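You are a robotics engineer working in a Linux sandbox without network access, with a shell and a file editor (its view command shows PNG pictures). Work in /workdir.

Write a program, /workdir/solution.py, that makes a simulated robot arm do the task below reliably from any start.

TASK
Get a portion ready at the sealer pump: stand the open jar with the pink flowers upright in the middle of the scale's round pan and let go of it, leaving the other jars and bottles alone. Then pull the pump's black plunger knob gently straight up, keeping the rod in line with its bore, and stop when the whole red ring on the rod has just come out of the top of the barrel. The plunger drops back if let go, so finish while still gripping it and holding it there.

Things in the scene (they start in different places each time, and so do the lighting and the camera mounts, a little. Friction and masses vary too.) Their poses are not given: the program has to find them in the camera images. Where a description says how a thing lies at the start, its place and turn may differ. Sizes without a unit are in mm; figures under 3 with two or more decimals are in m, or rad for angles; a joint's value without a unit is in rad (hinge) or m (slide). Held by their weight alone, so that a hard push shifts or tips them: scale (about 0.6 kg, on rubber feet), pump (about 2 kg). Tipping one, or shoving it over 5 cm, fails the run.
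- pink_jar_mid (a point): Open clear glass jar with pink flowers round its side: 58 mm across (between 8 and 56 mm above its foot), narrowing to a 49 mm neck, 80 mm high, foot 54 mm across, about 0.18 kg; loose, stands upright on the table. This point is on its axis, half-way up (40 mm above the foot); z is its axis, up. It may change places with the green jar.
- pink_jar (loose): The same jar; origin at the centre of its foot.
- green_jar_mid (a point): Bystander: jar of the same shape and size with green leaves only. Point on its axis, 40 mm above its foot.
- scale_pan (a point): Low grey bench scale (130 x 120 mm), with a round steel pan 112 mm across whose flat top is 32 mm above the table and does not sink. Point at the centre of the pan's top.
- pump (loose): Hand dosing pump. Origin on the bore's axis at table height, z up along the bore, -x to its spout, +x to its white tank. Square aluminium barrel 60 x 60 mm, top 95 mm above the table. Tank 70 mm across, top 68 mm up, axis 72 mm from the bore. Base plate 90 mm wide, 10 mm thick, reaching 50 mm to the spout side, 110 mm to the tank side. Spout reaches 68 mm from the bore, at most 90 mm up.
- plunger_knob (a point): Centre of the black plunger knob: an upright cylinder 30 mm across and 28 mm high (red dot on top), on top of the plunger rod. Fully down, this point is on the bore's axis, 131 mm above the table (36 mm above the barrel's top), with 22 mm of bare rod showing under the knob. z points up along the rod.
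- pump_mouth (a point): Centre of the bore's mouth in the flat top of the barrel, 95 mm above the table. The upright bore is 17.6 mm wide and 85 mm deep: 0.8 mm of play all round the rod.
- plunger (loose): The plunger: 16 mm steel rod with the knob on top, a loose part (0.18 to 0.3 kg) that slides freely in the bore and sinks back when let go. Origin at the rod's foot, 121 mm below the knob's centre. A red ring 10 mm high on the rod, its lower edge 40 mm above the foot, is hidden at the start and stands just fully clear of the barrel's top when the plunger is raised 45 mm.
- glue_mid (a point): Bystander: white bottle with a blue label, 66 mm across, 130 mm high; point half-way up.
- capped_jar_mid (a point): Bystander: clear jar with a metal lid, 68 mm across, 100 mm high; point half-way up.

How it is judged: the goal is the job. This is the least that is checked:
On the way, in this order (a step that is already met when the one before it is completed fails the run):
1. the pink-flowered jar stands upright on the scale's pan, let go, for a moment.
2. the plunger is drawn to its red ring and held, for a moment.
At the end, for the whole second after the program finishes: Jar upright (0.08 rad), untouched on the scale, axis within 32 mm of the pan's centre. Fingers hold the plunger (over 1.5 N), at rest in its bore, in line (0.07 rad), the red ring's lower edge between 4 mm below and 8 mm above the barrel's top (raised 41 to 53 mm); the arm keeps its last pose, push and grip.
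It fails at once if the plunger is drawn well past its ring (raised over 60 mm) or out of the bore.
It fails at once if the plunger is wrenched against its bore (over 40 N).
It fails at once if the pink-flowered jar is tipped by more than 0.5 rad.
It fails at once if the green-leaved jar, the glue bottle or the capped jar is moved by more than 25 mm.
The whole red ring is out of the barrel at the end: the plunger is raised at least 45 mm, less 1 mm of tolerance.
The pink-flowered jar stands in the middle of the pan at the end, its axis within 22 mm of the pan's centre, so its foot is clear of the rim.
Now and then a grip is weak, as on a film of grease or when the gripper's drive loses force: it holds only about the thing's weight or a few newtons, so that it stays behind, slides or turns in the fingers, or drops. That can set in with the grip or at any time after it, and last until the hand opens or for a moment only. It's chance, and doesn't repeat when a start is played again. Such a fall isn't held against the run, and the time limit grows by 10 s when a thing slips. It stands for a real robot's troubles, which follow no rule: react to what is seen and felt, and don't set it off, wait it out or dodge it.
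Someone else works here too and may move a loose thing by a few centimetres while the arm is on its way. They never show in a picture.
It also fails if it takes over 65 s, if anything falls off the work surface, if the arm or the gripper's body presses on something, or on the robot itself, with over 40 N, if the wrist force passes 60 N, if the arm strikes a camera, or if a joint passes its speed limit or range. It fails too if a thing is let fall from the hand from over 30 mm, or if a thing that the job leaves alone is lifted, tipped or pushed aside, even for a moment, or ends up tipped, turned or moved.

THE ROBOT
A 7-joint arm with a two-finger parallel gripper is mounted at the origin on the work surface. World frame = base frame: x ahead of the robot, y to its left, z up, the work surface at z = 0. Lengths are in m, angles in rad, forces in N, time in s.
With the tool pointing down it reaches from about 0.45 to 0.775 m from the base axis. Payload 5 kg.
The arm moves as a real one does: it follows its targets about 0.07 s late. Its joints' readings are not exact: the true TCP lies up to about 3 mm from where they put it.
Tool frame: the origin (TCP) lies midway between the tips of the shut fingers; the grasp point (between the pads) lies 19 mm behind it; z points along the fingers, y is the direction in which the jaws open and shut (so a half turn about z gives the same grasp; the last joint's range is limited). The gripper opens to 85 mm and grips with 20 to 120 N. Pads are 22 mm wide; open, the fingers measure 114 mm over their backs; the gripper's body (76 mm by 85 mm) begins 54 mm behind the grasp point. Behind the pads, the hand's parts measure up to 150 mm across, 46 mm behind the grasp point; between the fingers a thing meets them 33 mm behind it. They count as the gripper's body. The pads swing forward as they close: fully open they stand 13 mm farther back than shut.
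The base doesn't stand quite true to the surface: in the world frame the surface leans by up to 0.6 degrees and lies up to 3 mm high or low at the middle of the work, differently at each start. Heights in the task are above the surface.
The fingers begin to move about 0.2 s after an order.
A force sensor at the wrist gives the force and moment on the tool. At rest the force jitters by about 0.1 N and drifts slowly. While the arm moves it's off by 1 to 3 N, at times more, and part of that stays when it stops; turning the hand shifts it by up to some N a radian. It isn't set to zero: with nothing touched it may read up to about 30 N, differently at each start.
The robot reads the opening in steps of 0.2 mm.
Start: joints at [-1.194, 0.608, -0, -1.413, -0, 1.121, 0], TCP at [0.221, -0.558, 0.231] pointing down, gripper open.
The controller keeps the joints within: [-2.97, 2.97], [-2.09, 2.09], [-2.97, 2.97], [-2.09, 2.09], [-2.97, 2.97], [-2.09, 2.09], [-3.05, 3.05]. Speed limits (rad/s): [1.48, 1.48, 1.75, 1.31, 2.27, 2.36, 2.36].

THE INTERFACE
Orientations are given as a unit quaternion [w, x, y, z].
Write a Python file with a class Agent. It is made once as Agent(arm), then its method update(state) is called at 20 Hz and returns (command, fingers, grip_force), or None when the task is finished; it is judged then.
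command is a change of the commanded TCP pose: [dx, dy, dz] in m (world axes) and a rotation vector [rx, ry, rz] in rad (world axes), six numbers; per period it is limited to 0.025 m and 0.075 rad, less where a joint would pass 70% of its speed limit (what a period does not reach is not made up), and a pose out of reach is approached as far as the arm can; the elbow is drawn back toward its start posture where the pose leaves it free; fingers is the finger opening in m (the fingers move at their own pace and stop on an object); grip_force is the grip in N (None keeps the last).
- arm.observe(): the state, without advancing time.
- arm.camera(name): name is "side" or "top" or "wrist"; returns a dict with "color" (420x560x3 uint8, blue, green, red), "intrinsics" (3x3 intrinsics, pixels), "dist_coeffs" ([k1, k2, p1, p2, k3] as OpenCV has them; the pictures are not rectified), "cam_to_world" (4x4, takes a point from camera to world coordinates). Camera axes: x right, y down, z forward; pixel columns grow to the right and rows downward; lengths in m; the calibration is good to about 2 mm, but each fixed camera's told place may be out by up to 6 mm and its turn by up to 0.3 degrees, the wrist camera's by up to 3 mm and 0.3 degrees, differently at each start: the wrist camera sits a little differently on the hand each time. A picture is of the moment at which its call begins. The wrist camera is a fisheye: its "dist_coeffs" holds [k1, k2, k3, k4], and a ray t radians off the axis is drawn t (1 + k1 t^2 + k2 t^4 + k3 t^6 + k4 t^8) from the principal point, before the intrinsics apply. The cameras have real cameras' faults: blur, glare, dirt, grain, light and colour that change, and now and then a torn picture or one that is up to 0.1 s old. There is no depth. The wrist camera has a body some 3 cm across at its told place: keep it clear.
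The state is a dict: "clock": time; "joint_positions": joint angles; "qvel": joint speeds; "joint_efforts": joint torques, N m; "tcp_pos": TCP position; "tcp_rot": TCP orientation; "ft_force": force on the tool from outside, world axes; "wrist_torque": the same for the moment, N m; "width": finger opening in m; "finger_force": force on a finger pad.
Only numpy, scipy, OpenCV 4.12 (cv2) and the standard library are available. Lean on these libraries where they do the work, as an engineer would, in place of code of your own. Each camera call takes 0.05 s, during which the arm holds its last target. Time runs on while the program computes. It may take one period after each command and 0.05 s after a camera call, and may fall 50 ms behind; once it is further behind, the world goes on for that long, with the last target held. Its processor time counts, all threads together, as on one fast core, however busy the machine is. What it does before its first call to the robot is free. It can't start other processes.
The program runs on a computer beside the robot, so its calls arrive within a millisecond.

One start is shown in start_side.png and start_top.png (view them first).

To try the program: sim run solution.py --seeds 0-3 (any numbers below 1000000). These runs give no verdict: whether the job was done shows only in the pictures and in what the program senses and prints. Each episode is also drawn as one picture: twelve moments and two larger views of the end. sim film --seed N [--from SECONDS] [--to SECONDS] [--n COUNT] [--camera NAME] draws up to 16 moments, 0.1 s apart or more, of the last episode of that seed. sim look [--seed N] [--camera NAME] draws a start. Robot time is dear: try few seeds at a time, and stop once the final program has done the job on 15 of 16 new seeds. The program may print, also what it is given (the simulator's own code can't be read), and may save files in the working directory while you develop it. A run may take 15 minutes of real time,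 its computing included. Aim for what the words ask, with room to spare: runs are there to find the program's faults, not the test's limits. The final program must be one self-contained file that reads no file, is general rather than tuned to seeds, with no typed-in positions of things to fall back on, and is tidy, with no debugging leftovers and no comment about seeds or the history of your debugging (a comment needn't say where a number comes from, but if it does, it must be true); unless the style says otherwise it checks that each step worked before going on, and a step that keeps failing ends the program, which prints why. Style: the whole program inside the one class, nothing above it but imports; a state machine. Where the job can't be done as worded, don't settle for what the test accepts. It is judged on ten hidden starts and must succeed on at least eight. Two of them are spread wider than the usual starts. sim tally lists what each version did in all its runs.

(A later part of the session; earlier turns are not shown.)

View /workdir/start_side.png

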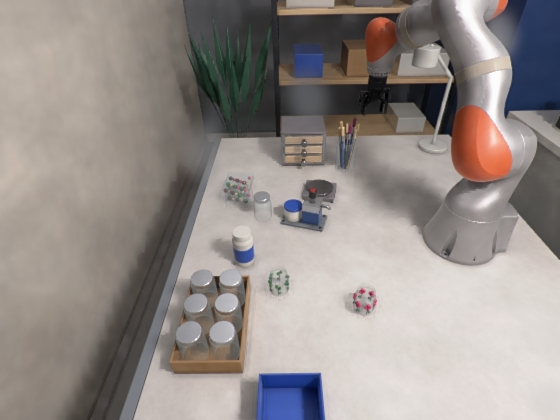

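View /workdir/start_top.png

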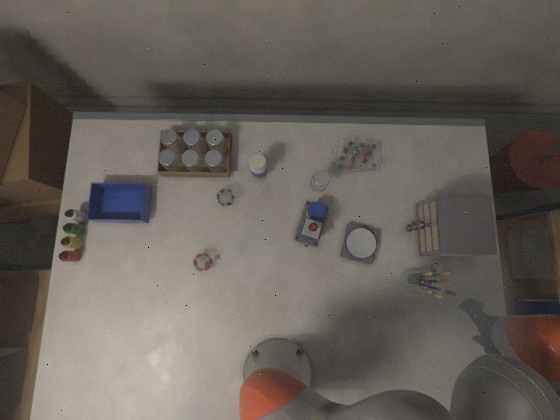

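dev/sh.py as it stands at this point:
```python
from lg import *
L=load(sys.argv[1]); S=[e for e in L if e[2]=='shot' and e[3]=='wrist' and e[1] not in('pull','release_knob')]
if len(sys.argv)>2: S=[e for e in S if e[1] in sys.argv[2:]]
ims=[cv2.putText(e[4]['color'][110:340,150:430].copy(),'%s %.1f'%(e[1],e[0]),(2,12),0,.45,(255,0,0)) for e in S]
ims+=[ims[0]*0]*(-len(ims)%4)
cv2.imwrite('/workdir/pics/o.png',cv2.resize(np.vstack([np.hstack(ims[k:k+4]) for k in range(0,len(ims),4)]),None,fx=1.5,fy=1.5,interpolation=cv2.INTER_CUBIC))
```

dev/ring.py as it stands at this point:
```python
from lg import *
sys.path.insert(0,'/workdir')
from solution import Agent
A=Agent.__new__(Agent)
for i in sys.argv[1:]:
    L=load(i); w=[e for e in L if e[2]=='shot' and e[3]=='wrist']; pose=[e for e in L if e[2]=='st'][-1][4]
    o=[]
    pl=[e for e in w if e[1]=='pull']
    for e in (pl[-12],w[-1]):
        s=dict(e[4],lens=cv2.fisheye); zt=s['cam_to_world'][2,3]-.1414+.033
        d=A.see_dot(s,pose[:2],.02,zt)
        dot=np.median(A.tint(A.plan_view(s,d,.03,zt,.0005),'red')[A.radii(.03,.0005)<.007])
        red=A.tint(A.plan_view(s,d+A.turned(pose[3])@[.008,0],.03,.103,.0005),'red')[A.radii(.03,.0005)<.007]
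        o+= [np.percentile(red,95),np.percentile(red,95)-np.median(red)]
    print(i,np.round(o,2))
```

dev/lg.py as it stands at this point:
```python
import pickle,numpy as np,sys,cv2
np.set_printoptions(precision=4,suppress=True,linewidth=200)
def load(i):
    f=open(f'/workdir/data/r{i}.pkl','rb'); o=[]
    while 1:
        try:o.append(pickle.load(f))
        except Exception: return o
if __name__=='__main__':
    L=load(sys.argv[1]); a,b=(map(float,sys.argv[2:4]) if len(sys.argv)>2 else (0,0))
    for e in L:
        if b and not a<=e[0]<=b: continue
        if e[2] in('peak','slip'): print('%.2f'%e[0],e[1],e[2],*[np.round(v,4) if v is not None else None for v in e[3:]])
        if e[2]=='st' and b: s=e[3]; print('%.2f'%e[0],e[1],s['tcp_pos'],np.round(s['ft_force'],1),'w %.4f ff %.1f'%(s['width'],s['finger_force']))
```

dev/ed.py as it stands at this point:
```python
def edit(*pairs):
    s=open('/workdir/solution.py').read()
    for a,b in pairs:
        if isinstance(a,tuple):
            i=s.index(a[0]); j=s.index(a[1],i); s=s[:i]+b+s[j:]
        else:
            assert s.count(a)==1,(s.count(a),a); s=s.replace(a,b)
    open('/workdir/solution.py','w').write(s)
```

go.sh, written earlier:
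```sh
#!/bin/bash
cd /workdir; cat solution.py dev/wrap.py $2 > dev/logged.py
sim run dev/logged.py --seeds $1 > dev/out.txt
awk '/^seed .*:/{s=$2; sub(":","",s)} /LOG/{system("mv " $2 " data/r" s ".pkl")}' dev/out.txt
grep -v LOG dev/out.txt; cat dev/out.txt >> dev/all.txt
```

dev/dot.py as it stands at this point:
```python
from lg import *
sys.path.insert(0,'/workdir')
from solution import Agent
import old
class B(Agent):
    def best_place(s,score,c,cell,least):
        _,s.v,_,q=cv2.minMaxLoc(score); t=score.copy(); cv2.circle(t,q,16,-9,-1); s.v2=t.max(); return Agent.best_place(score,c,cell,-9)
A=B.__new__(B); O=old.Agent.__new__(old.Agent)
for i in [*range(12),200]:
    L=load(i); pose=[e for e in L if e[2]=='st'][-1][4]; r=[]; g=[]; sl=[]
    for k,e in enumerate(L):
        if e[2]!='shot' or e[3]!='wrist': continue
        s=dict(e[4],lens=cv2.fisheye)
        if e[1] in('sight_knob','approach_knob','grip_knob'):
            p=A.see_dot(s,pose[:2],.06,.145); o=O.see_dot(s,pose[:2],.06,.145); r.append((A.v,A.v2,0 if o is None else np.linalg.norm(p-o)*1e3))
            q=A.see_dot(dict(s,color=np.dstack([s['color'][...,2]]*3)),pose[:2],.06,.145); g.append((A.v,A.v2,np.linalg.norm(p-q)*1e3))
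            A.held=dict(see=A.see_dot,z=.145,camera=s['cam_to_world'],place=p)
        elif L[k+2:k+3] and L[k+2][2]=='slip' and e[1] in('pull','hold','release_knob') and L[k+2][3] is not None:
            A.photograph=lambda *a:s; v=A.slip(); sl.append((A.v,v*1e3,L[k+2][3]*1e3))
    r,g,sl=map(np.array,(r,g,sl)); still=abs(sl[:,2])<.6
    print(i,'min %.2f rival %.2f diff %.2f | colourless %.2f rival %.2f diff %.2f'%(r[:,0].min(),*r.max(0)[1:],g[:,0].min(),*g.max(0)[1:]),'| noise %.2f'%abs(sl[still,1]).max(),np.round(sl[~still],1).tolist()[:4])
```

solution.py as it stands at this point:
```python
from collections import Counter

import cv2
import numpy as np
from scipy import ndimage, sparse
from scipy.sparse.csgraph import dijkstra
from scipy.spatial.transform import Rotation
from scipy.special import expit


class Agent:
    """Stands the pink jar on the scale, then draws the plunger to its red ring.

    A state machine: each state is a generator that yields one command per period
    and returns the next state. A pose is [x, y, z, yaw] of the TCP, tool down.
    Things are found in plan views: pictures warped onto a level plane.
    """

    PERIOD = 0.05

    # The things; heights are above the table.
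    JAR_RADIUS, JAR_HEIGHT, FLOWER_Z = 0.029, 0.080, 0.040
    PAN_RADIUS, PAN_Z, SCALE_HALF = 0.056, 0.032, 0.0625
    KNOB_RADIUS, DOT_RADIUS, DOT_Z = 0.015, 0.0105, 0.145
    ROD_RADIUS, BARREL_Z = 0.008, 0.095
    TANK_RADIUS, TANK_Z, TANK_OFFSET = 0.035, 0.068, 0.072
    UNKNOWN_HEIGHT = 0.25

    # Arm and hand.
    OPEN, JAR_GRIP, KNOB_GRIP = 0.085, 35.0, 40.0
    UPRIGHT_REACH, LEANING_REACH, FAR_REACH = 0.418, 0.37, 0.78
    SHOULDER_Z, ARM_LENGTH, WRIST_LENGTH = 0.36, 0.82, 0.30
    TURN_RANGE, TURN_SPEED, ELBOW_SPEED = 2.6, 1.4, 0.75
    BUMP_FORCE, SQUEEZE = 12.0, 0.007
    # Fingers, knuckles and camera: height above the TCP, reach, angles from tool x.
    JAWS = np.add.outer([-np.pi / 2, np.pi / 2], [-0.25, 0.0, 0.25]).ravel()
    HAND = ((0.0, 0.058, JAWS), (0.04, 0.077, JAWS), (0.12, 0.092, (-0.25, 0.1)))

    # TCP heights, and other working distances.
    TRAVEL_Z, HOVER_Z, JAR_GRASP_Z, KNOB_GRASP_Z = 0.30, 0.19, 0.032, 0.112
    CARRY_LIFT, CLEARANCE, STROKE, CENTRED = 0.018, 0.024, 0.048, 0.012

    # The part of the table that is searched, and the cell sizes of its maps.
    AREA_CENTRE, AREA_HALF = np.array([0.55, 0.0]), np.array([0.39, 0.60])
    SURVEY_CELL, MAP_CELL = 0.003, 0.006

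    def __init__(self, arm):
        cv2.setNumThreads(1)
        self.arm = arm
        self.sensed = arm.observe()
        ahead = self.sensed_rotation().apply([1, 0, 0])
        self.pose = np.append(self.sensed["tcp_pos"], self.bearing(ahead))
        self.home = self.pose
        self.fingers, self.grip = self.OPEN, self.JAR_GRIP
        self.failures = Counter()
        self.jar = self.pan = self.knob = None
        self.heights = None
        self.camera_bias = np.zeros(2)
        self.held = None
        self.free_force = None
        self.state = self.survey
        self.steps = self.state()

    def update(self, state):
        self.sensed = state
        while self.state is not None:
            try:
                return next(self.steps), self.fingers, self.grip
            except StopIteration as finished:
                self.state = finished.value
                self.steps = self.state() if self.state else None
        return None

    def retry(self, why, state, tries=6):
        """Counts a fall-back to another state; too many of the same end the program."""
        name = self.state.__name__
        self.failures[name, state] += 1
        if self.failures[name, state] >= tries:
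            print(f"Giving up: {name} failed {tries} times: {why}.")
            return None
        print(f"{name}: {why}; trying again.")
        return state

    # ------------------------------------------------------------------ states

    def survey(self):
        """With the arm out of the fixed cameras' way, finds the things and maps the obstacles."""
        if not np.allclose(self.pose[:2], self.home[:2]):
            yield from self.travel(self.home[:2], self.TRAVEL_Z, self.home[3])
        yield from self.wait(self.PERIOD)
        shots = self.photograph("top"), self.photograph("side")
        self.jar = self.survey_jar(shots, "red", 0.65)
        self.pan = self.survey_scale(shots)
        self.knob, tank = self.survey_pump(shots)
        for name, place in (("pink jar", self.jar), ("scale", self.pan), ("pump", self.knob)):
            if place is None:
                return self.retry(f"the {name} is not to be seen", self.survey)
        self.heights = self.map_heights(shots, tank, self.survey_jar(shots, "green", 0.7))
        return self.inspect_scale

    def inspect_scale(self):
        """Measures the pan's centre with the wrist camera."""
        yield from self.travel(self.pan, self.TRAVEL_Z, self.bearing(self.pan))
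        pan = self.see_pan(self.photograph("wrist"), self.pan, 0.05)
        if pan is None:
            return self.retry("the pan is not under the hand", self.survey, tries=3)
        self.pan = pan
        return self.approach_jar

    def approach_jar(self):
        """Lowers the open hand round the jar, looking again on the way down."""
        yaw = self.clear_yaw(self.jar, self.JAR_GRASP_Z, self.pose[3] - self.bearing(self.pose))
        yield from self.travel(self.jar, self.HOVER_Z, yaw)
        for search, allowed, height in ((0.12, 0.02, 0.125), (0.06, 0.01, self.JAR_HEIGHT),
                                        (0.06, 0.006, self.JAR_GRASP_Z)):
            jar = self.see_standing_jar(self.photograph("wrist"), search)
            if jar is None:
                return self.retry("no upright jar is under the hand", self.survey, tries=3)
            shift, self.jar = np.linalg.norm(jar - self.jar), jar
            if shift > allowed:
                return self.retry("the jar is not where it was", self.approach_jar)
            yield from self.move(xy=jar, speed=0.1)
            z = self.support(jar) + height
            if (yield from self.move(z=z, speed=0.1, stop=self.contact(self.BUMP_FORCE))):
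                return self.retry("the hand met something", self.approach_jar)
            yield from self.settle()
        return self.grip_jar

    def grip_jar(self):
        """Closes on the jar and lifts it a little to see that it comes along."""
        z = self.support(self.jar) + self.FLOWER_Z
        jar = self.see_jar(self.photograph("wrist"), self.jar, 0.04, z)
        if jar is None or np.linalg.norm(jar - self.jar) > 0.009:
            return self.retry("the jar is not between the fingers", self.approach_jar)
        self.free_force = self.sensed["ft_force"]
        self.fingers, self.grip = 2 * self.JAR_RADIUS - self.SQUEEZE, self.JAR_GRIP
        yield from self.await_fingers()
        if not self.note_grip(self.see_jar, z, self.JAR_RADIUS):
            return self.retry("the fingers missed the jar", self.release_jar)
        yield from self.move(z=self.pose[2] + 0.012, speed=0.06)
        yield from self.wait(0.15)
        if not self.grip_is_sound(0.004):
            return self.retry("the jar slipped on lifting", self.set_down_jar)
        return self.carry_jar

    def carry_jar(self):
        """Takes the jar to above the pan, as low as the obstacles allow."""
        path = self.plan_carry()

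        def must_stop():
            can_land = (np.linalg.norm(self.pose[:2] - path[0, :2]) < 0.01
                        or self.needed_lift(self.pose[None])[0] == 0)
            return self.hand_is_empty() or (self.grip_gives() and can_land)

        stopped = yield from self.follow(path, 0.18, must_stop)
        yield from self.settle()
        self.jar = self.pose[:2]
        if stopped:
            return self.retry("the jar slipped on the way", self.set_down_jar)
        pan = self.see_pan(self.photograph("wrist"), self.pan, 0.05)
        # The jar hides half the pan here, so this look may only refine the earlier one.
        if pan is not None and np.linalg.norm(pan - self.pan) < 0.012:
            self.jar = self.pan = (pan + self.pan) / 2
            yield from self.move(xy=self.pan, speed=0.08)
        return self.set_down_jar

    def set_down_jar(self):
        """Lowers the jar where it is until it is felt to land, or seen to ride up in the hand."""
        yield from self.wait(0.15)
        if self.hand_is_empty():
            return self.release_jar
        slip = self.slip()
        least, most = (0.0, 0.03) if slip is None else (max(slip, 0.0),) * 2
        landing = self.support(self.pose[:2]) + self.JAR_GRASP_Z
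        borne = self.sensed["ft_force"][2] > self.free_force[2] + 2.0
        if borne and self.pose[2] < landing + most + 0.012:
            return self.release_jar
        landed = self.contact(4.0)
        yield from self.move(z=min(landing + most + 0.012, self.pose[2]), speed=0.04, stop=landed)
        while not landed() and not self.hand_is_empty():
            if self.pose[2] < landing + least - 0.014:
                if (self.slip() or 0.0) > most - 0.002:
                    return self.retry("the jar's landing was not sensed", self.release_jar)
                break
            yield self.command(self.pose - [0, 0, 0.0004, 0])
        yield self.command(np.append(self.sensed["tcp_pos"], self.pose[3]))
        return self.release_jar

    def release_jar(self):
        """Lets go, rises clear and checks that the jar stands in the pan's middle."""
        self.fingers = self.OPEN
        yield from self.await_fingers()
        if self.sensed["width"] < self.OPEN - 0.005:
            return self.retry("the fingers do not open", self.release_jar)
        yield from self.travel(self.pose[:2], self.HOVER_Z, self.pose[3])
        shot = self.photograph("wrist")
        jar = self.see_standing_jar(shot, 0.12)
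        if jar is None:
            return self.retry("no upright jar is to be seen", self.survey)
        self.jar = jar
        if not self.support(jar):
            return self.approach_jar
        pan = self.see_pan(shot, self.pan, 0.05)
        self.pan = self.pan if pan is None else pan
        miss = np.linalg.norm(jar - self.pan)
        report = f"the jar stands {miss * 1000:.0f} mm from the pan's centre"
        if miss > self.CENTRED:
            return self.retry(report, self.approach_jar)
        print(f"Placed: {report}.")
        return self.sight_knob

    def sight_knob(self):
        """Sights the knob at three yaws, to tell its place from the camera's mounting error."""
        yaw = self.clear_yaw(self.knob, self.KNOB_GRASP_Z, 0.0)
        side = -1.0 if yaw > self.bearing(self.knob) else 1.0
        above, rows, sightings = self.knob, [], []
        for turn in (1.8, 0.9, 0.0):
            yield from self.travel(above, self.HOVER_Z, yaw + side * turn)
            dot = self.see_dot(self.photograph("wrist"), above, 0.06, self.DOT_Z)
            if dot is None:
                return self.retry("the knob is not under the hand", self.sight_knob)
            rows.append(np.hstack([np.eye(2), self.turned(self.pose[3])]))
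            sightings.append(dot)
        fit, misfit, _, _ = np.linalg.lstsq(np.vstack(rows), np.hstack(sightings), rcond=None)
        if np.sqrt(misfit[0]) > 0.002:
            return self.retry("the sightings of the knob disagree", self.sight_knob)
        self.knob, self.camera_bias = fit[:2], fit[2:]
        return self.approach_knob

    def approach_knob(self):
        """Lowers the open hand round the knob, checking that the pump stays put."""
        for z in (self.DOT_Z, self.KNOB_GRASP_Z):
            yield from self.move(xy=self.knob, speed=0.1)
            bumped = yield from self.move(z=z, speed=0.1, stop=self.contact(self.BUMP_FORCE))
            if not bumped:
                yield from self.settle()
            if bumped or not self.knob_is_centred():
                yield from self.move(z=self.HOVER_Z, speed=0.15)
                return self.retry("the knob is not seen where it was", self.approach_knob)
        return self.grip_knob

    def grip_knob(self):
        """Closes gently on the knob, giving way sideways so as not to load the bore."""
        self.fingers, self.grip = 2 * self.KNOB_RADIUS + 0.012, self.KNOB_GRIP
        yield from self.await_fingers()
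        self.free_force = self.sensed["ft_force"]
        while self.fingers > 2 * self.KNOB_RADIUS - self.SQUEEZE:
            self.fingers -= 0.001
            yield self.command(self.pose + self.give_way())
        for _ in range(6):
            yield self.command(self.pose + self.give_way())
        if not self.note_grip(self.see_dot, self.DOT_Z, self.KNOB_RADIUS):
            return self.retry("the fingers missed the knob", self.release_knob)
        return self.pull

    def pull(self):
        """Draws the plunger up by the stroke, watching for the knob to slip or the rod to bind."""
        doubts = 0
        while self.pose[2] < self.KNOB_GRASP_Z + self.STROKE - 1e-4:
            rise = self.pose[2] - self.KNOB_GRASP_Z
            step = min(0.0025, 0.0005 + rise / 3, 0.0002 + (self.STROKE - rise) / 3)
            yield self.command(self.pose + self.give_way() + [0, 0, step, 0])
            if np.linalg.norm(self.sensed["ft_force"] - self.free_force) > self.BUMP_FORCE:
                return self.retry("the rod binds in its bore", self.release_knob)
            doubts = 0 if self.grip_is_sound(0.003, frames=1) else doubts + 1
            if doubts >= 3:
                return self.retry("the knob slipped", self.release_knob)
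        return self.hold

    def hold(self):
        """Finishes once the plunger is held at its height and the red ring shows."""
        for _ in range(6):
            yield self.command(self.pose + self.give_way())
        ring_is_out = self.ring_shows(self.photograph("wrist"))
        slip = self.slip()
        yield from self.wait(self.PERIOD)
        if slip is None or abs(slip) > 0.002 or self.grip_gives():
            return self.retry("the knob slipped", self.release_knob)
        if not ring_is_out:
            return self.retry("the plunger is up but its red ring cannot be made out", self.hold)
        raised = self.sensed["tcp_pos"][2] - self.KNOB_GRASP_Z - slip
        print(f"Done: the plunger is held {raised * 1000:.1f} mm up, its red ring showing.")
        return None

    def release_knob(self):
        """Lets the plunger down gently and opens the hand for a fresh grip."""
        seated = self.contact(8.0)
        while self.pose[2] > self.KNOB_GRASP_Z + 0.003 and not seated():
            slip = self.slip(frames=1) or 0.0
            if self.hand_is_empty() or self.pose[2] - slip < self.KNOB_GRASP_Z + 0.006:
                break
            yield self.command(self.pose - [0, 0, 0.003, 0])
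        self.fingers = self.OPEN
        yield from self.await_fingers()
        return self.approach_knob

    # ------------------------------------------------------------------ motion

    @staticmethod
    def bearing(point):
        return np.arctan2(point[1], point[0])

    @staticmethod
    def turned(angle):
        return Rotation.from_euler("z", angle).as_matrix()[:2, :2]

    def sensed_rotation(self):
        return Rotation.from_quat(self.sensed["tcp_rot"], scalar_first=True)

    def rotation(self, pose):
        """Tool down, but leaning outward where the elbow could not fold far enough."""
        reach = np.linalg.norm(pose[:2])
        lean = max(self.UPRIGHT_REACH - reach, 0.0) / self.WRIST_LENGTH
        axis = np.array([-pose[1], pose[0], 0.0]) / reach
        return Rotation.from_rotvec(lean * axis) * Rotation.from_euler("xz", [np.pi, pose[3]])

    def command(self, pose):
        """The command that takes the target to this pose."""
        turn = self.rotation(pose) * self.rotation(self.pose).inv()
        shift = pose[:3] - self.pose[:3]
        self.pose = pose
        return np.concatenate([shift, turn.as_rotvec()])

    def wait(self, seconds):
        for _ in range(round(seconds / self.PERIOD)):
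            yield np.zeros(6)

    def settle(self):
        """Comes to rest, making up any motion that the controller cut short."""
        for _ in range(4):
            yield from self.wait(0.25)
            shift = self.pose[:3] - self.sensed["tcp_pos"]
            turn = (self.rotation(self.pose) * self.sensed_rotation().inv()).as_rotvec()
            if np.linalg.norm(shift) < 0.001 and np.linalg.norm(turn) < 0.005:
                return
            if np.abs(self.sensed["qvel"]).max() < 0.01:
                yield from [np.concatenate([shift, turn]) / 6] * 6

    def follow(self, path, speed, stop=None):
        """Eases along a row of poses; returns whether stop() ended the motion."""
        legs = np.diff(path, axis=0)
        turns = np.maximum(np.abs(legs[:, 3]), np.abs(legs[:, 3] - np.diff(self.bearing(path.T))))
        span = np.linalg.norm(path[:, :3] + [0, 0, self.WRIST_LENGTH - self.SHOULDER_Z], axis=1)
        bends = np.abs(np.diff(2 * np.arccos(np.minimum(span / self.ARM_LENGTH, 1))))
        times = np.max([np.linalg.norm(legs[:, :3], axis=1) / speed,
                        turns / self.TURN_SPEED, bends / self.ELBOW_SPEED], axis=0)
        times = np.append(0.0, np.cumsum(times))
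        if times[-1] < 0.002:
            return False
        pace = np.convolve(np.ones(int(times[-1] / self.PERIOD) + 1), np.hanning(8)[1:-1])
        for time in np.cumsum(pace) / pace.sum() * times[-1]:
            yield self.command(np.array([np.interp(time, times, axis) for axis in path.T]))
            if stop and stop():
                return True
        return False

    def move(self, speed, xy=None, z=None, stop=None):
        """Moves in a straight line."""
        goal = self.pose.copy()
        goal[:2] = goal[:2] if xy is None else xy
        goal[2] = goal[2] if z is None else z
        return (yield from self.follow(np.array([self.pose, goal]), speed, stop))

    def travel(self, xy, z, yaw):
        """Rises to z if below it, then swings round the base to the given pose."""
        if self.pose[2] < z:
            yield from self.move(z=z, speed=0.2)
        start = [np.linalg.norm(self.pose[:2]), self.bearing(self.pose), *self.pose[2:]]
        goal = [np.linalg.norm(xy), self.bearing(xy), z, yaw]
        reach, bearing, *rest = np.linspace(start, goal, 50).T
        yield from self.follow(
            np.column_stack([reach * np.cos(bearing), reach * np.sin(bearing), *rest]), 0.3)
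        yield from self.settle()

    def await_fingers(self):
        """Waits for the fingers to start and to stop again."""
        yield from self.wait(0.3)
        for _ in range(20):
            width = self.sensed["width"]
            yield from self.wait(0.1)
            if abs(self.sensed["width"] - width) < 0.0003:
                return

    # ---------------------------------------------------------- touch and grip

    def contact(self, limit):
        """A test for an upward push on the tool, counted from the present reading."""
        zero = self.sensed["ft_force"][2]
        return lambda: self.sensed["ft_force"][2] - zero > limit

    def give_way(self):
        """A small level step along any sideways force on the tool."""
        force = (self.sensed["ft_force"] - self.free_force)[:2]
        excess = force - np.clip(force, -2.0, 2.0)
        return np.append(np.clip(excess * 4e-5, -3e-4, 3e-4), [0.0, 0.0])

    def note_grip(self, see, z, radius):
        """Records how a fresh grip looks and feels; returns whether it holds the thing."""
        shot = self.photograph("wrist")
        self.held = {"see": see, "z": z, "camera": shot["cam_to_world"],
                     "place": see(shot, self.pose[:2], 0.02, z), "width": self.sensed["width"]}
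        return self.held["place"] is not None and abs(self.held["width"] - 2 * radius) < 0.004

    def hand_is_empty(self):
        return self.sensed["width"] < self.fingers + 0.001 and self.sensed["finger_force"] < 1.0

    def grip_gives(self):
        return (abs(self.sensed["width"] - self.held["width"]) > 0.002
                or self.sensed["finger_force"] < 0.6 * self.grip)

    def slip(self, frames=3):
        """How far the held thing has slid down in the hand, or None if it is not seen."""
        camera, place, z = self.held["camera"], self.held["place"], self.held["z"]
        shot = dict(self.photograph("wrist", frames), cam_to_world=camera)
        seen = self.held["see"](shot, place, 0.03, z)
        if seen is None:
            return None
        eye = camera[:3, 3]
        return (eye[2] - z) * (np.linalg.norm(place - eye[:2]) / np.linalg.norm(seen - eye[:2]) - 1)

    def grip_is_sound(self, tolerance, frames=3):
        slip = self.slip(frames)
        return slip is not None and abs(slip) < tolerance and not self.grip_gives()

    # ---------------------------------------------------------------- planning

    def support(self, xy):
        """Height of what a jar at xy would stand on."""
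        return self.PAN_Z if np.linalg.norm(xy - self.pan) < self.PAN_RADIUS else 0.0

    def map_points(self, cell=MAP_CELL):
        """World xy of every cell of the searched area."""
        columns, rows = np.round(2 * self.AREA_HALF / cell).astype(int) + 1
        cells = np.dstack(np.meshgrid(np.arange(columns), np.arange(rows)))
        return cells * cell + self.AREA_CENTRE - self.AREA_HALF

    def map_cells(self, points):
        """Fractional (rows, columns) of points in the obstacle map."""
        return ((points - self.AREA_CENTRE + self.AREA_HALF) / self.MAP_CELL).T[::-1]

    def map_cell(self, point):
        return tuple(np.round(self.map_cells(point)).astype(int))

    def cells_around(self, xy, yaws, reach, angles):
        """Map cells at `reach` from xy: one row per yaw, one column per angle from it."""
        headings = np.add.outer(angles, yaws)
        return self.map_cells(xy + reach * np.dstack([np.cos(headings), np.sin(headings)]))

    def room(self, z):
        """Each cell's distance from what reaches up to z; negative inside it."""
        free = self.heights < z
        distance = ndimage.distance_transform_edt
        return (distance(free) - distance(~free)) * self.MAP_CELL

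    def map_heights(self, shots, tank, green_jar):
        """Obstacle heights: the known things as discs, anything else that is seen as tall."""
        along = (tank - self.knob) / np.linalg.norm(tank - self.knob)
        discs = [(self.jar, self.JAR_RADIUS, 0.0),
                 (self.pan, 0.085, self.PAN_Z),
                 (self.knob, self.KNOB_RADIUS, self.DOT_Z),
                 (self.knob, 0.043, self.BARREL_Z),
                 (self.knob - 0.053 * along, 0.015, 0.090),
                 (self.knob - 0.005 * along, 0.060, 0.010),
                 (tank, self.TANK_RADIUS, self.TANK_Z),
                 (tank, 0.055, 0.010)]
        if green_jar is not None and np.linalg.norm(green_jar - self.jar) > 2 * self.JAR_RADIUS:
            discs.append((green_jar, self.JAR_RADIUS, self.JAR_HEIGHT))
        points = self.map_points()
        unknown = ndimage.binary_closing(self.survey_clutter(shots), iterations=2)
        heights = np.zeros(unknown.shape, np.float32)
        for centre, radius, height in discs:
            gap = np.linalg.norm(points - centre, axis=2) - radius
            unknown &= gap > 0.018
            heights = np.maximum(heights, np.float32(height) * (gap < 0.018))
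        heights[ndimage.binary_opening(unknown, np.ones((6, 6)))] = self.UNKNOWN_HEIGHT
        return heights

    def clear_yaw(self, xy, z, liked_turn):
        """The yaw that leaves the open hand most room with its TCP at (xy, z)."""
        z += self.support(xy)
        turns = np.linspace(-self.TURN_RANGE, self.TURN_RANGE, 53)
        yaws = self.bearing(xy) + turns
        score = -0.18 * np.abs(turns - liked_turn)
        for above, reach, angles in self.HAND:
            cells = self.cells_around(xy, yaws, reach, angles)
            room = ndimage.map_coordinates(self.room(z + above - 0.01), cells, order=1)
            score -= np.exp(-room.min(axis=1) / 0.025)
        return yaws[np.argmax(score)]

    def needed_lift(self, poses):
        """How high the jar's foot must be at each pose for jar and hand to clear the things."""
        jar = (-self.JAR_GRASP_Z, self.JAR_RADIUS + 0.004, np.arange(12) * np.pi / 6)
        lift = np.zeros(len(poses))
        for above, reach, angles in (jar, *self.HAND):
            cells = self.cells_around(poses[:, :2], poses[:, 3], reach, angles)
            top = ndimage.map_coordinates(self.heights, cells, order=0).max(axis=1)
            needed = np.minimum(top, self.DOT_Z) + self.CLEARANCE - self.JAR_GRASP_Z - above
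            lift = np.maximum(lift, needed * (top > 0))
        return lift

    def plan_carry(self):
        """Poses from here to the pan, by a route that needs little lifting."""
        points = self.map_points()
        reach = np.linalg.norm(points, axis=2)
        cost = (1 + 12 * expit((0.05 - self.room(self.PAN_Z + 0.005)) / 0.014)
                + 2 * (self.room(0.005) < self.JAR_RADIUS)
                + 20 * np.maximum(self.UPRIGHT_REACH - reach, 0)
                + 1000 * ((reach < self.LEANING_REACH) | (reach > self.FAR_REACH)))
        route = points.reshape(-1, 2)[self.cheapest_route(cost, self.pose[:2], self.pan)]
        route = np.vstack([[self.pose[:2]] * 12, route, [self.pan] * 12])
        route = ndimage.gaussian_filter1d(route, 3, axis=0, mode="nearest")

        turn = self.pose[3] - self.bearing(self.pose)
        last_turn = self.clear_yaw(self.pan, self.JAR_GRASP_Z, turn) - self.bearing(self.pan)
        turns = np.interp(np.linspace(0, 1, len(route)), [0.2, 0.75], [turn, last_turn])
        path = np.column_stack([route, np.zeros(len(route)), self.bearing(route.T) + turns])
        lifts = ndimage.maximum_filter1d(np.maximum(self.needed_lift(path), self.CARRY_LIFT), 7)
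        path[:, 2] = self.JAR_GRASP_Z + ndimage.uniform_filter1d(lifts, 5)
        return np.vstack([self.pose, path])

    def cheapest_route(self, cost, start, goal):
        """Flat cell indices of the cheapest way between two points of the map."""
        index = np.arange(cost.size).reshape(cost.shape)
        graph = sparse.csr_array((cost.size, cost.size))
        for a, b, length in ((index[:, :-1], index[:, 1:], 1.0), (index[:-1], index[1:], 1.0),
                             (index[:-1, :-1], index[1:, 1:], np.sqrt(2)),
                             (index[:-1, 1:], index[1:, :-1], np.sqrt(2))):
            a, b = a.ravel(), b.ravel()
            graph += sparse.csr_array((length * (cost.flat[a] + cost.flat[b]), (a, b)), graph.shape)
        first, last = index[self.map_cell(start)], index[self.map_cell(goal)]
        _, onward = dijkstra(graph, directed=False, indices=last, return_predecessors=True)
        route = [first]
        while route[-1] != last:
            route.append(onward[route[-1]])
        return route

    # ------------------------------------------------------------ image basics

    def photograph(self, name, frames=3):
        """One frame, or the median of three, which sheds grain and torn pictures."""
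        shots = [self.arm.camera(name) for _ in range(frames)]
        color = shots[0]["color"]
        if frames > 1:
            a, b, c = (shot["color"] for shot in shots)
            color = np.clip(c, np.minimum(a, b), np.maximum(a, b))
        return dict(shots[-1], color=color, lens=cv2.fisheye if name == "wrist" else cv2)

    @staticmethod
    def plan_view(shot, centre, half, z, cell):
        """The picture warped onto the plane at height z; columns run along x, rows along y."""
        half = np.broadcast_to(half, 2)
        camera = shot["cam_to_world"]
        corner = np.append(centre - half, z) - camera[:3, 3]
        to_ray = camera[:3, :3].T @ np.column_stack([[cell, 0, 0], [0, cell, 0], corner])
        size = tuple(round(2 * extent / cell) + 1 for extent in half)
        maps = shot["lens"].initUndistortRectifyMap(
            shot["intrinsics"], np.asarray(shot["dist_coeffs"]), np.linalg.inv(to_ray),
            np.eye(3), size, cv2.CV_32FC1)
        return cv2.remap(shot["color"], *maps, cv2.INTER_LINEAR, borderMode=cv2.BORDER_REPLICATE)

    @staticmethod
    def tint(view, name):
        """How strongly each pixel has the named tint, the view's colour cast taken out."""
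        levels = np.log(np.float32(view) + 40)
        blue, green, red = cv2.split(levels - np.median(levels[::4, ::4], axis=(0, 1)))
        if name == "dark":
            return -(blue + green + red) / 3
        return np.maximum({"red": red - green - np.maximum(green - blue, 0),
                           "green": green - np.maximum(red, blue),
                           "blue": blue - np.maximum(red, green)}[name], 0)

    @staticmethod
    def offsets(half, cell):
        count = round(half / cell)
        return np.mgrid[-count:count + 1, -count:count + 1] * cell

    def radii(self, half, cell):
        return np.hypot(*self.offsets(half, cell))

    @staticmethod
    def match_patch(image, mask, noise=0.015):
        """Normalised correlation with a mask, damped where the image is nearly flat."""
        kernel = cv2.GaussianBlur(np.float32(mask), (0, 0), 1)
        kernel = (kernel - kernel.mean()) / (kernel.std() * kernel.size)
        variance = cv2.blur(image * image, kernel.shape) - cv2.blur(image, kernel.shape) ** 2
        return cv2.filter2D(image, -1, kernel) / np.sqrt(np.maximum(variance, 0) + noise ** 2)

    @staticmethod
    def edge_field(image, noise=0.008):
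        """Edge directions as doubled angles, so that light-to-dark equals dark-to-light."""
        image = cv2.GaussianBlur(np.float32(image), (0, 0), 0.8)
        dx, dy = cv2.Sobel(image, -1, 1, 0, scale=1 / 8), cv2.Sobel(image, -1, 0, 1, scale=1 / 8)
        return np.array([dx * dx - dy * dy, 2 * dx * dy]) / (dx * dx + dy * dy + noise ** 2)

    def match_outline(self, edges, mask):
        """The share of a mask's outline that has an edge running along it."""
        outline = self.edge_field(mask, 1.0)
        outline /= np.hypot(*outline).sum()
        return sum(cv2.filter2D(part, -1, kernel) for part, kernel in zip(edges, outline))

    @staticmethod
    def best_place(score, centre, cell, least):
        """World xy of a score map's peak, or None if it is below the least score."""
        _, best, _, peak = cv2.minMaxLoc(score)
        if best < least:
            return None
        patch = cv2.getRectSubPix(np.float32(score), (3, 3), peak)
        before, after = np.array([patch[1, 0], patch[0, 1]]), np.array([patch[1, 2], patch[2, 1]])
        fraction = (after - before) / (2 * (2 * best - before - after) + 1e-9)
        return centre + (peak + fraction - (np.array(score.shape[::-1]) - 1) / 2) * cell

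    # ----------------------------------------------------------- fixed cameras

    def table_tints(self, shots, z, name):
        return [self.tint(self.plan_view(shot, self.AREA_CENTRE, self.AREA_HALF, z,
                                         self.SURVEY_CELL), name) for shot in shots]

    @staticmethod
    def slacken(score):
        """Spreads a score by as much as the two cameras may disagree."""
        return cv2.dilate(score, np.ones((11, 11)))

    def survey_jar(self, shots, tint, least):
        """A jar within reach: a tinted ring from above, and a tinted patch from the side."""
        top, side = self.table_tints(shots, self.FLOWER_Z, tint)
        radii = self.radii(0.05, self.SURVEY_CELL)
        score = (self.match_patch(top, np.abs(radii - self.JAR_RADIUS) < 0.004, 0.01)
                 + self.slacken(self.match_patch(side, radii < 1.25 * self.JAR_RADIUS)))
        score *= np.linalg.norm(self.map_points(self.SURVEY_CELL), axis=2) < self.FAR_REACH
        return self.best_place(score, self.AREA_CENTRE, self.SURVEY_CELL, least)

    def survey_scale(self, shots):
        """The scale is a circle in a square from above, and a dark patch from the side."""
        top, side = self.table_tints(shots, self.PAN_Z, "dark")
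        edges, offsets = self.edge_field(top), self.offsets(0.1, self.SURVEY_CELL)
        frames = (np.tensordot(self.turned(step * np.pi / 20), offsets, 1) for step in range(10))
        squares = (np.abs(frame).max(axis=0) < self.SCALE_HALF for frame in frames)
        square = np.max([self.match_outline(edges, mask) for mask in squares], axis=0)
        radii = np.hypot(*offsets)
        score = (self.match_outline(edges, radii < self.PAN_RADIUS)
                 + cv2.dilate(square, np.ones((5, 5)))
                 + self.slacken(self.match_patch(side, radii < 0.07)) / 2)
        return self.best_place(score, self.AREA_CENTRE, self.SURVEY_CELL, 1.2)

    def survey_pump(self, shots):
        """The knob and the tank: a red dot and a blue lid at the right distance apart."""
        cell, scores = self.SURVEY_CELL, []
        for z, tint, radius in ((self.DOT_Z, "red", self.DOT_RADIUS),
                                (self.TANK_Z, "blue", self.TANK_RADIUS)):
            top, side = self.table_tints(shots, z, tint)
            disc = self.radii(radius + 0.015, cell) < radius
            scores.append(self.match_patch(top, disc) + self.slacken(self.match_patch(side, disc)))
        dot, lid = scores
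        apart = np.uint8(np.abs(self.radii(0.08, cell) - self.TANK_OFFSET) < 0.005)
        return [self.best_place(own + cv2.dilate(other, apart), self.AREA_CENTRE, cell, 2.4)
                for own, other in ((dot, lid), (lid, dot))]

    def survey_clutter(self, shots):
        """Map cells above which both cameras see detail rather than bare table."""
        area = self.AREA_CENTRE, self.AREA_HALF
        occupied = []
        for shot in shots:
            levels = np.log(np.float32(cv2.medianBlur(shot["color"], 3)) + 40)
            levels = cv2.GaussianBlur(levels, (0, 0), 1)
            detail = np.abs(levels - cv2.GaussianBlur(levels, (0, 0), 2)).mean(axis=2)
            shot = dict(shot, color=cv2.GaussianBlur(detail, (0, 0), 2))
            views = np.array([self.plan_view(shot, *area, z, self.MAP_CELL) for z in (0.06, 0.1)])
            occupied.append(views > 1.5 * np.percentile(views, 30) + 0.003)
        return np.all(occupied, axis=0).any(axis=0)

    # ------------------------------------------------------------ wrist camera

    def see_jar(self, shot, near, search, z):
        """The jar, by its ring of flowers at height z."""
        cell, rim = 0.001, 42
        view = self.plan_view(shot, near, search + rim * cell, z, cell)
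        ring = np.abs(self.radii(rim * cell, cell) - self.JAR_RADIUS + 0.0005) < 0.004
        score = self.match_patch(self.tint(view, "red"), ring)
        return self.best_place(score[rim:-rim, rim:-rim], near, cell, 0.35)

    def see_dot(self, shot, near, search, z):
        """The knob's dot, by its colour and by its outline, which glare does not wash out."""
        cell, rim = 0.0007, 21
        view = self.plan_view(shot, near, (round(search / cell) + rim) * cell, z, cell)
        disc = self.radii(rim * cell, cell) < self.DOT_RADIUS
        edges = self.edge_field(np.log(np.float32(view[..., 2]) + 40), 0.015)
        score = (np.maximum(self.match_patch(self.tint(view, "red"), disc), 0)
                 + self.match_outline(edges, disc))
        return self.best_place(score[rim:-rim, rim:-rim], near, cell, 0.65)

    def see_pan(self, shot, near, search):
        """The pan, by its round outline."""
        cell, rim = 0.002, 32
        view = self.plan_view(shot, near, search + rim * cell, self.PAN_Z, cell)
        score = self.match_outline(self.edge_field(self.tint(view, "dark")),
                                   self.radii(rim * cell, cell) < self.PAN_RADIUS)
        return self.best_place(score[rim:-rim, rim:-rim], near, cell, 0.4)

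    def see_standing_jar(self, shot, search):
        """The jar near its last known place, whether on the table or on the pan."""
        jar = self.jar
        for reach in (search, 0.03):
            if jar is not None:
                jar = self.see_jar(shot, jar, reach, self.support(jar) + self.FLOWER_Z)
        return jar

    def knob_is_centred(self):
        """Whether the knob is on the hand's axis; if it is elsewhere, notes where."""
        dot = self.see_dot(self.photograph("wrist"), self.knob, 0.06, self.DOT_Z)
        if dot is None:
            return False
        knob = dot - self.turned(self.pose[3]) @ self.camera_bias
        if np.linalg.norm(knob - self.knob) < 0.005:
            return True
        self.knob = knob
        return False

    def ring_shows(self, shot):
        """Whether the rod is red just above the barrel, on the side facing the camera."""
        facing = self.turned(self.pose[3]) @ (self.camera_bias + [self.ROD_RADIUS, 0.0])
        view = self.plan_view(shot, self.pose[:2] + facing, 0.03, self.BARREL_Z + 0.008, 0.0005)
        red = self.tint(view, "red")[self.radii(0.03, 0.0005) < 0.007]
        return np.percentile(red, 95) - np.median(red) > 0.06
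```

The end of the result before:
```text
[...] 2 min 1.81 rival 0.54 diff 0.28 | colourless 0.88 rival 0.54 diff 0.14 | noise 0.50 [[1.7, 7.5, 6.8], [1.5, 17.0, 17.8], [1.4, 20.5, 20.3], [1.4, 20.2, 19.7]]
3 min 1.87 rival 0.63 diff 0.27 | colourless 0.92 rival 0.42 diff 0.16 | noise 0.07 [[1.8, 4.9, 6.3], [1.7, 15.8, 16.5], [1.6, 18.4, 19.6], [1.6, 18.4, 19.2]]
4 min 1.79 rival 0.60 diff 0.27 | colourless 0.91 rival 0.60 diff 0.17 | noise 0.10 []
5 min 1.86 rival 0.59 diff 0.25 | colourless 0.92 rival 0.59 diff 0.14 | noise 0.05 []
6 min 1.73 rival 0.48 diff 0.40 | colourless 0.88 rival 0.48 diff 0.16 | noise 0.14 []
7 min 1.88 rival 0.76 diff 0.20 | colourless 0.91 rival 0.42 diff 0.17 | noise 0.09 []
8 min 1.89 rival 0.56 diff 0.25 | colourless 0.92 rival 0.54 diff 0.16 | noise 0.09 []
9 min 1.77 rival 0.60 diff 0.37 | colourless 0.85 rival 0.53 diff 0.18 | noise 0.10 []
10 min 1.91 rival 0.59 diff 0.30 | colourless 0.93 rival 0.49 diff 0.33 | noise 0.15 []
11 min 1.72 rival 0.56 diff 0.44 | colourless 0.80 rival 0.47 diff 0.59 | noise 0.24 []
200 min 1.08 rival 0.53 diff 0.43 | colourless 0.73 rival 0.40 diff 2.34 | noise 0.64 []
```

```bash
cd /workdir; awk 'length>100' solution.py; md5sum solution.py; sim run solution.py --seeds 300-307 | tee dev/final.txt | grep -v drawn
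```

```text
fc96b726b948dfa0f6d234e252699173  solution.py
seed 300: ran (44.68 s, 0.18 s of it while the program computed)
  peaks (forces smoothed over 0.04 s; joint_speed as a share of its limit): {'wrist_N': 20.09, 'joint_speed': 0.55}; upsets: ['pink_jar was moved 15 mm at 4.9 s']
  printed:
    grip_jar: the jar slipped on lifting; trying again.
    Placed: the jar stands 1 mm from the pan's centre.
    Done: the plunger is held 47.9 mm up, its red ring showing.
seed 301: ran (33.22 s, 0.17 s of it while the program computed)
  peaks (forces smoothed over 0.04 s; joint_speed as a share of its limit): {'wrist_N': 12.59, 'joint_speed': 0.53}; upsets: ['pink_jar was moved 23 mm at 4.4 s']
  printed:
    approach_jar: the jar is not where it was; trying again.
    Placed: the jar stands 6 mm from the pan's centre.
    Done: the plunger is held 47.9 mm up, its red ring showing.
seed 302: ran (37.93 s, 0.17 s of it while the program computed)
  peaks (forces smoothed over 0.04 s; joint_speed as a share of its limit): {'wrist_N': 19.21, 'joint_speed': 0.54}; upsets: ['pink_jar was moved 35 mm at 5.1 s']
  printed:
    approach_jar: the jar is not where it was; trying again.
    Placed: the jar stands 3 mm from the pan's centre.
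    Done: the plunger is held 48.0 mm up, its red ring showing.
seed 303: ran (38.04 s, 0.19 s of it while the program computed)
  peaks (forces smoothed over 0.04 s; joint_speed as a share of its limit): {'wrist_N': 15.92, 'joint_speed': 0.56}
  printed:
    Placed: the jar stands 2 mm from the pan's centre.
    Done: the plunger is held 47.9 mm up, its red ring showing.
seed 304: ran (34.43 s, 0.17 s of it while the program computed)
  peaks (forces smoothed over 0.04 s; joint_speed as a share of its limit): {'wrist_N': 16.22, 'joint_speed': 0.56}
  printed:
    Placed: the jar stands 4 mm from the pan's centre.
    Done: the plunger is held 47.8 mm up, its red ring showing.
seed 305: ran (36.63 s, 0.17 s of it while the program computed)
  peaks (forces smoothed over 0.04 s; joint_speed as a share of its limit): {'wrist_N': 11.08, 'joint_speed': 0.55}; upsets: ['pink_jar was moved 32 mm at 5.1 s']
  printed:
    approach_jar: the jar is not where it was; trying again.
    Placed: the jar stands 2 mm from the pan's centre.
    Done: the plunger is held 48.0 mm up, its red ring showing.
seed 306: ran (37.88 s, 0.17 s of it while the program computed)
  peaks (forces smoothed over 0.04 s; joint_speed as a share of its limit): {'wrist_N': 16.14, 'joint_speed': 0.56}; upsets: ['pink_jar was moved 31 mm at 4.7 s']
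  printed:
    approach_jar: the jar is not where it was; trying again.
    Placed: the jar stands 2 mm from the pan's centre.
    Done: the plunger is held 47.9 mm up, its red ring showing.
seed 307: ran (41.07 s, 0.17 s of it while the program computed)
  peaks (forces smoothed over 0.04 s; joint_speed as a share of its limit): {'wrist_N': 9.37, 'joint_speed': 0.56}
  printed:
    Placed: the jar stands 1 mm from the pan's centre.
    hold: the plunger is up but its red ring cannot be made out; trying again.
    hold: the plunger is up but its red ring cannot be made out; trying again.
    hold: the plunger is up but its red ring cannot be made out; trying again.
    hold: the plunger is up but its red ring cannot be made out; trying again.
    hold: the plunger is up but its red ring cannot be made out; trying again.
    Giving up: hold failed 6 times: the plunger is up but its red ring cannot be made out.
8 run
```

```bash
cd /workdir; cp $(grep "307 drawn" dev/final.txt | awk '{print $NF}') pics/f307.png; dev/go.sh 307; python3 dev/sh.py 307 grip_knob hold; python3 dev/ring.py 307; python3 - <<'EOF'
import cv2,numpy as np,sys
sys.path.insert(0,'dev')
from lg import *
a=cv2.imread('pics/f307.png')[870:990,250:370]
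w=[e for e in load(307) if e[2]=='shot'][-1][4]['color'][190:310,228:348]
cv2.imwrite('pics/o.png',cv2.resize(np.hstack([a,w]),None,fx=5,fy=5,interpolation=cv2.INTER_CUBIC))
EOF
```

View /workdir/pics/o.png

```text
seed 307: ran (51.62 s, 0.17 s of it while the program computed)
  peaks (forces smoothed over 0.04 s; joint_speed as a share of its limit): {'wrist_N': 9.33, 'joint_speed': 0.56}
  printed:
    grip_jar: the jar slipped on lifting; trying again.
    Placed: the jar stands 1 mm from the pan's centre.
    hold: the plunger is up but its red ring cannot be made out; trying again.
    hold: the plunger is up but its red ring cannot be made out; trying again.
    hold: the plunger is up but its red ring cannot be made out; trying again.
    hold: the plunger is up but its red ring cannot be made out; trying again.
    hold: the plunger is up but its red ring cannot be made out; trying again.
    Giving up: hold failed 6 times: the plunger is up but its red ring cannot be made out.
    survey@0.0 inspect_scale@0.1 approach_jar@3.1 grip_jar@10.3 set_down_jar@11.8 release_jar@14.0 approach_jar@15.9 grip_jar@20.8 carry_jar@22.3 set_down_jar@28.8 release_jar@31.7 sight_knob@33.4 approach_knob@39.1 grip_knob@41.6 pull@43.7 hold@46.4 None@50.3
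seed 307 drawn, picture: /workdir/pics/film_52_307.png
1 run
307 [0.   0.   0.03 0.03]
```

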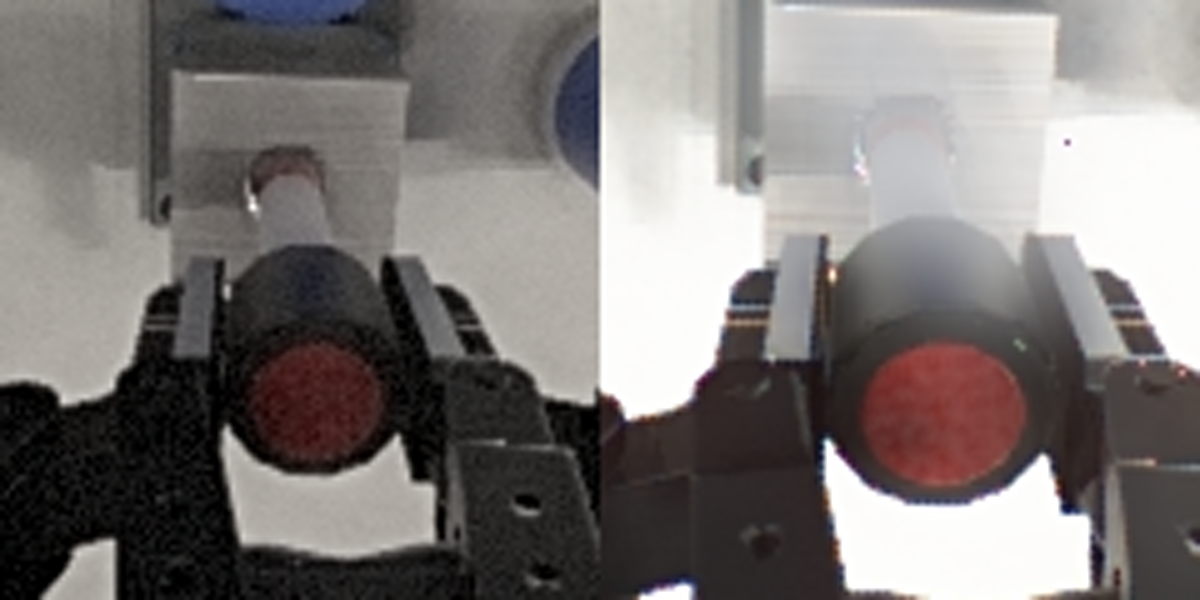

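```bash
cd /workdir; cat > dev/e10.py <<'EOF'
from ed import edit
s=open('/workdir/solution.py').read()
s=s[:s.index('    def ring_shows(')]+'''    def ring_shows(self, camera, search):
        """Whether the rod is red just above the barrel, on the side facing the camera."""
        shot = self.photograph(camera)
        facing = self.bearing(shot["cam_to_world"][:2, 3] - self.pose[:2])
        bias = self.camera_bias if camera == "wrist" else np.zeros(2)
        spot = self.pose[:2] + self.turned(facing) @ (bias + [self.ROD_RADIUS, 0.0])
        view = self.plan_view(shot, spot, 0.03, self.BARREL_Z + 0.008, 0.0005)
        red = self.tint(view, "red")[self.radii(0.03, 0.0005) < search]
        return np.percentile(red, 95) - np.median(red) > 0.06
'''
open('/workdir/solution.py','w').write(s)
edit(('self.ring_shows(self.photograph("wrist"))','self.ring_shows("wrist", 0.007) or self.ring_shows("side", 0.02)'),
('self.tint(view, "red"), ring)','self.tint(view, "red"), ring, 0.006)'))
EOF
python3 dev/e10.py
cat > dev/smudge.py <<'EOF'
exec(open('dev/dot.py').read().split('for i in [')[0])
import collections
res=collections.defaultdict(list); rng=np.random.default_rng(0); Y,X=np.mgrid[:420,:560]
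for i in [*range(12),200]:
    L=load(i)
    for k,e in enumerate(L):
        if e[2]!='shot' or e[3]!='wrist' or L[k+1][2]!='peak' or L[k+1][6] is None: continue
        p=L[k+1][6]; s=dict(e[4],lens=cv2.fisheye)
        f,z={'inspect_scale':(lambda s:A.see_pan(s,p,.05),.032),'approach_jar':(lambda s:A.see_jar(s,p,.12,.04),.04),'grip_jar':(lambda s:A.see_jar(s,p,.04,.04),.04),'sight_knob':(lambda s:A.see_dot(s,p,.06,.145),.145),'approach_knob':(lambda s:A.see_dot(s,p,.06,.145),.145)}.get(e[1],(None,0))
        if not f: continue
        q=cv2.fisheye.projectPoints((np.linalg.inv(s['cam_to_world'])@[*p,z,1])[None,None,:3],np.zeros(3),np.zeros(3),s['intrinsics'],np.asarray(s['dist_coeffs']))[0].ravel(); p0=f(s)
        for o in ((0,0),(20,0),(0,-20)):
            a=.85*np.exp(-((X-q[0]-o[0])**2+(Y-q[1]-o[1])**2)/2/24**2)[...,None]
            im=np.uint8(np.clip(s['color']*(1-a)+215*a+rng.normal(0,1,(420,560,3))*a,0,255))
            r=f(dict(s,color=im)); res[e[1]].append((A.v,A.v2,np.linalg.norm(r-p0)*1e3))
for k,v in res.items():
    v=np.array(v); print(k,len(v),'score',np.percentile(v[:,0],[0,10,50]),'err mm',np.percentile(v[:,2],[50,90,100]))
EOF
python3 dev/smudge.py
```

```text
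inspect_scale 39 score [0.6206 0.6981 0.8533] err mm [0.2286 0.9357 3.1153]
approach_jar 177 score [0.5261 0.5682 0.6297] err mm [0.2847 0.5654 1.079 ]
grip_jar 162 score [0.2421 0.3305 0.5145] err mm [0.3582 3.4896 7.7816]
sight_knob 117 score [1.0372 1.4212 1.6415] err mm [0.3691 0.4971 0.5883]
approach_knob 111 score [0.8023 1.1365 1.5198] err mm [0.3492 0.5417 2.1202]
```

```bash
cd /workdir; cp solution.py dev/base.py; for c in 0.25 0.15 0.08; do sed "s|self.match_patch(self.tint(view, \"red\"), ring, 0.006)|self.match_patch(np.minimum(self.tint(view, \"red\"), $c), ring, 0.006)|" dev/base.py > solution.py; echo cap $c; python3 dev/smudge.py | grep jar; sed 's/a=.85/a=0/' dev/smudge.py > dev/sm0.py; python3 dev/sm0.py | grep jar; done
```

```text
cap 0.25
approach_jar 177 score [0.555  0.595  0.6492] err mm [0.2179 0.4876 0.7786]
grip_jar 162 score [0.2921 0.3846 0.562 ] err mm [0.3327 1.2954 4.0817]
approach_jar 177 score [0.6615 0.6784 0.7138] err mm [0. 0. 0.]
grip_jar 162 score [0.3792 0.4522 0.6071] err mm [0. 0. 0.]
cap 0.15
approach_jar 177 score [0.5804 0.6175 0.6692] err mm [0.2123 0.381  0.5371]
grip_jar 162 score [0.345  0.4189 0.586 ] err mm [0.3444 0.6912 2.1208]
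approach_jar 177 score [0.6635 0.6855 0.7066] err mm [0. 0. 0.]
grip_jar 162 score [0.4067 0.4627 0.6073] err mm [0. 0. 0.]
cap 0.08
approach_jar 177 score [0.5962 0.6286 0.6742] err mm [0.2017 0.4061 0.7695]
grip_jar 162 score [0.3796 0.4276 0.5809] err mm [0.3123 0.6183 1.1372]
approach_jar 177 score [0.6136 0.6675 0.6813] err mm [0. 0. 0.]
grip_jar 162 score [0.4236 0.4609 0.588 ] err mm [0. 0. 0.]
```

```bash
cd /workdir; cp dev/base.py solution.py; cat > dev/e11.py <<'EOF'
from ed import edit
edit(('self.tint(view, "red"), ring, 0.006)','np.minimum(self.tint(view, "red"), 0.12), ring, 0.006)'),
('def see_jar(self, shot, near, search, z):','def see_jar(self, shot, near, search, z, least=0.28):'),
('near, cell, 0.35)','near, cell, least)'),
('by its ring of flowers at height z.','by its ring of flowers at height z; pale ones count as much as vivid ones.'),
('for reach in (search, 0.03):','for reach, least in ((search, 0.28), (0.03, 0.45)):'),
('self.support(jar) + self.FLOWER_Z)','self.support(jar) + self.FLOWER_Z, least)'))
EOF
python3 dev/e11.py; awk 'length>100' solution.py; md5sum solution.py; sim run solution.py --seeds 307,400-406 | tee dev/final.txt | grep -v drawn
```

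```text
af486c20e2ba55dbb36ad99f0be4f725  solution.py
seed 307: ran (42.03 s, 0.18 s of it while the program computed)
  peaks (forces smoothed over 0.04 s; joint_speed as a share of its limit): {'wrist_N': 10.68, 'joint_speed': 0.56}
  printed:
    Placed: the jar stands 1 mm from the pan's centre.
    hold: the plunger is up but its red ring cannot be made out; trying again.
    hold: the plunger is up but its red ring cannot be made out; trying again.
    hold: the plunger is up but its red ring cannot be made out; trying again.
    hold: the plunger is up but its red ring cannot be made out; trying again.
    hold: the plunger is up but its red ring cannot be made out; trying again.
    Giving up: hold failed 6 times: the plunger is up but its red ring cannot be made out.
seed 400: ran (34.3 s, 0.2 s of it while the program computed)
  peaks (forces smoothed over 0.04 s; joint_speed as a share of its limit): {'wrist_N': 15.04, 'joint_speed': 0.53}
  printed:
    Placed: the jar stands 1 mm from the pan's centre.
    Done: the plunger is held 47.8 mm up, its red ring showing.
seed 401: ran (40.1 s, 0.2 s of it while the program computed)
  peaks (forces smoothed over 0.04 s; joint_speed as a share of its limit): {'wrist_N': 10.13, 'joint_speed': 0.57}; upsets: ['pink_jar was moved 19 mm at 6.1 s']
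  printed:
    approach_jar: the jar is not where it was; trying again.
    Placed: the jar stands 2 mm from the pan's centre.
    Done: the plunger is held 47.9 mm up, its red ring showing.
seed 402: ran (35.27 s, 0.17 s of it while the program computed)
  peaks (forces smoothed over 0.04 s; joint_speed as a share of its limit): {'wrist_N': 18.2, 'joint_speed': 0.55}; upsets: ['pink_jar was moved 20 mm at 4.8 s']
  printed:
    Placed: the jar stands 1 mm from the pan's centre.
    Done: the plunger is held 47.9 mm up, its red ring showing.
seed 403: ran (47.43 s, 0.18 s of it while the program computed)
  peaks (forces smoothed over 0.04 s; joint_speed as a share of its limit): {'wrist_N': 15.47, 'joint_speed': 0.53}; upsets: ['pink_jar was moved 28 mm at 4.8 s']
  printed:
    approach_jar: the jar is not where it was; trying again.
    carry_jar: the jar slipped on the way; trying again.
    Placed: the jar stands 2 mm from the pan's centre.
    Done: the plunger is held 47.9 mm up, its red ring showing.
seed 404: ran (36.03 s, 0.17 s of it while the program computed)
  peaks (forces smoothed over 0.04 s; joint_speed as a share of its limit): {'wrist_N': 13.77, 'joint_speed': 0.56}; upsets: ['pink_jar was moved 27 mm at 4.9 s']
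  printed:
    approach_jar: the jar is not where it was; trying again.
    Placed: the jar stands 4 mm from the pan's centre.
    Done: the plunger is held 47.9 mm up, its red ring showing.
seed 405: ran (39.97 s, 0.17 s of it while the program computed)
  peaks (forces smoothed over 0.04 s; joint_speed as a share of its limit): {'wrist_N': 10.23, 'joint_speed': 0.54}
  printed:
    Placed: the jar stands 2 mm from the pan's centre.
    pull: the knob slipped; trying again.
    Done: the plunger is held 47.6 mm up, its red ring showing.
seed 406: ran (35.23 s, 0.18 s of it while the program computed)
  peaks (forces smoothed over 0.04 s; joint_speed as a share of its limit): {'wrist_N': 8.2, 'joint_speed': 0.53}
  printed:
    Placed: the jar stands 3 mm from the pan's centre.
    Done: the plunger is held 47.8 mm up, its red ring showing.
8 run
```

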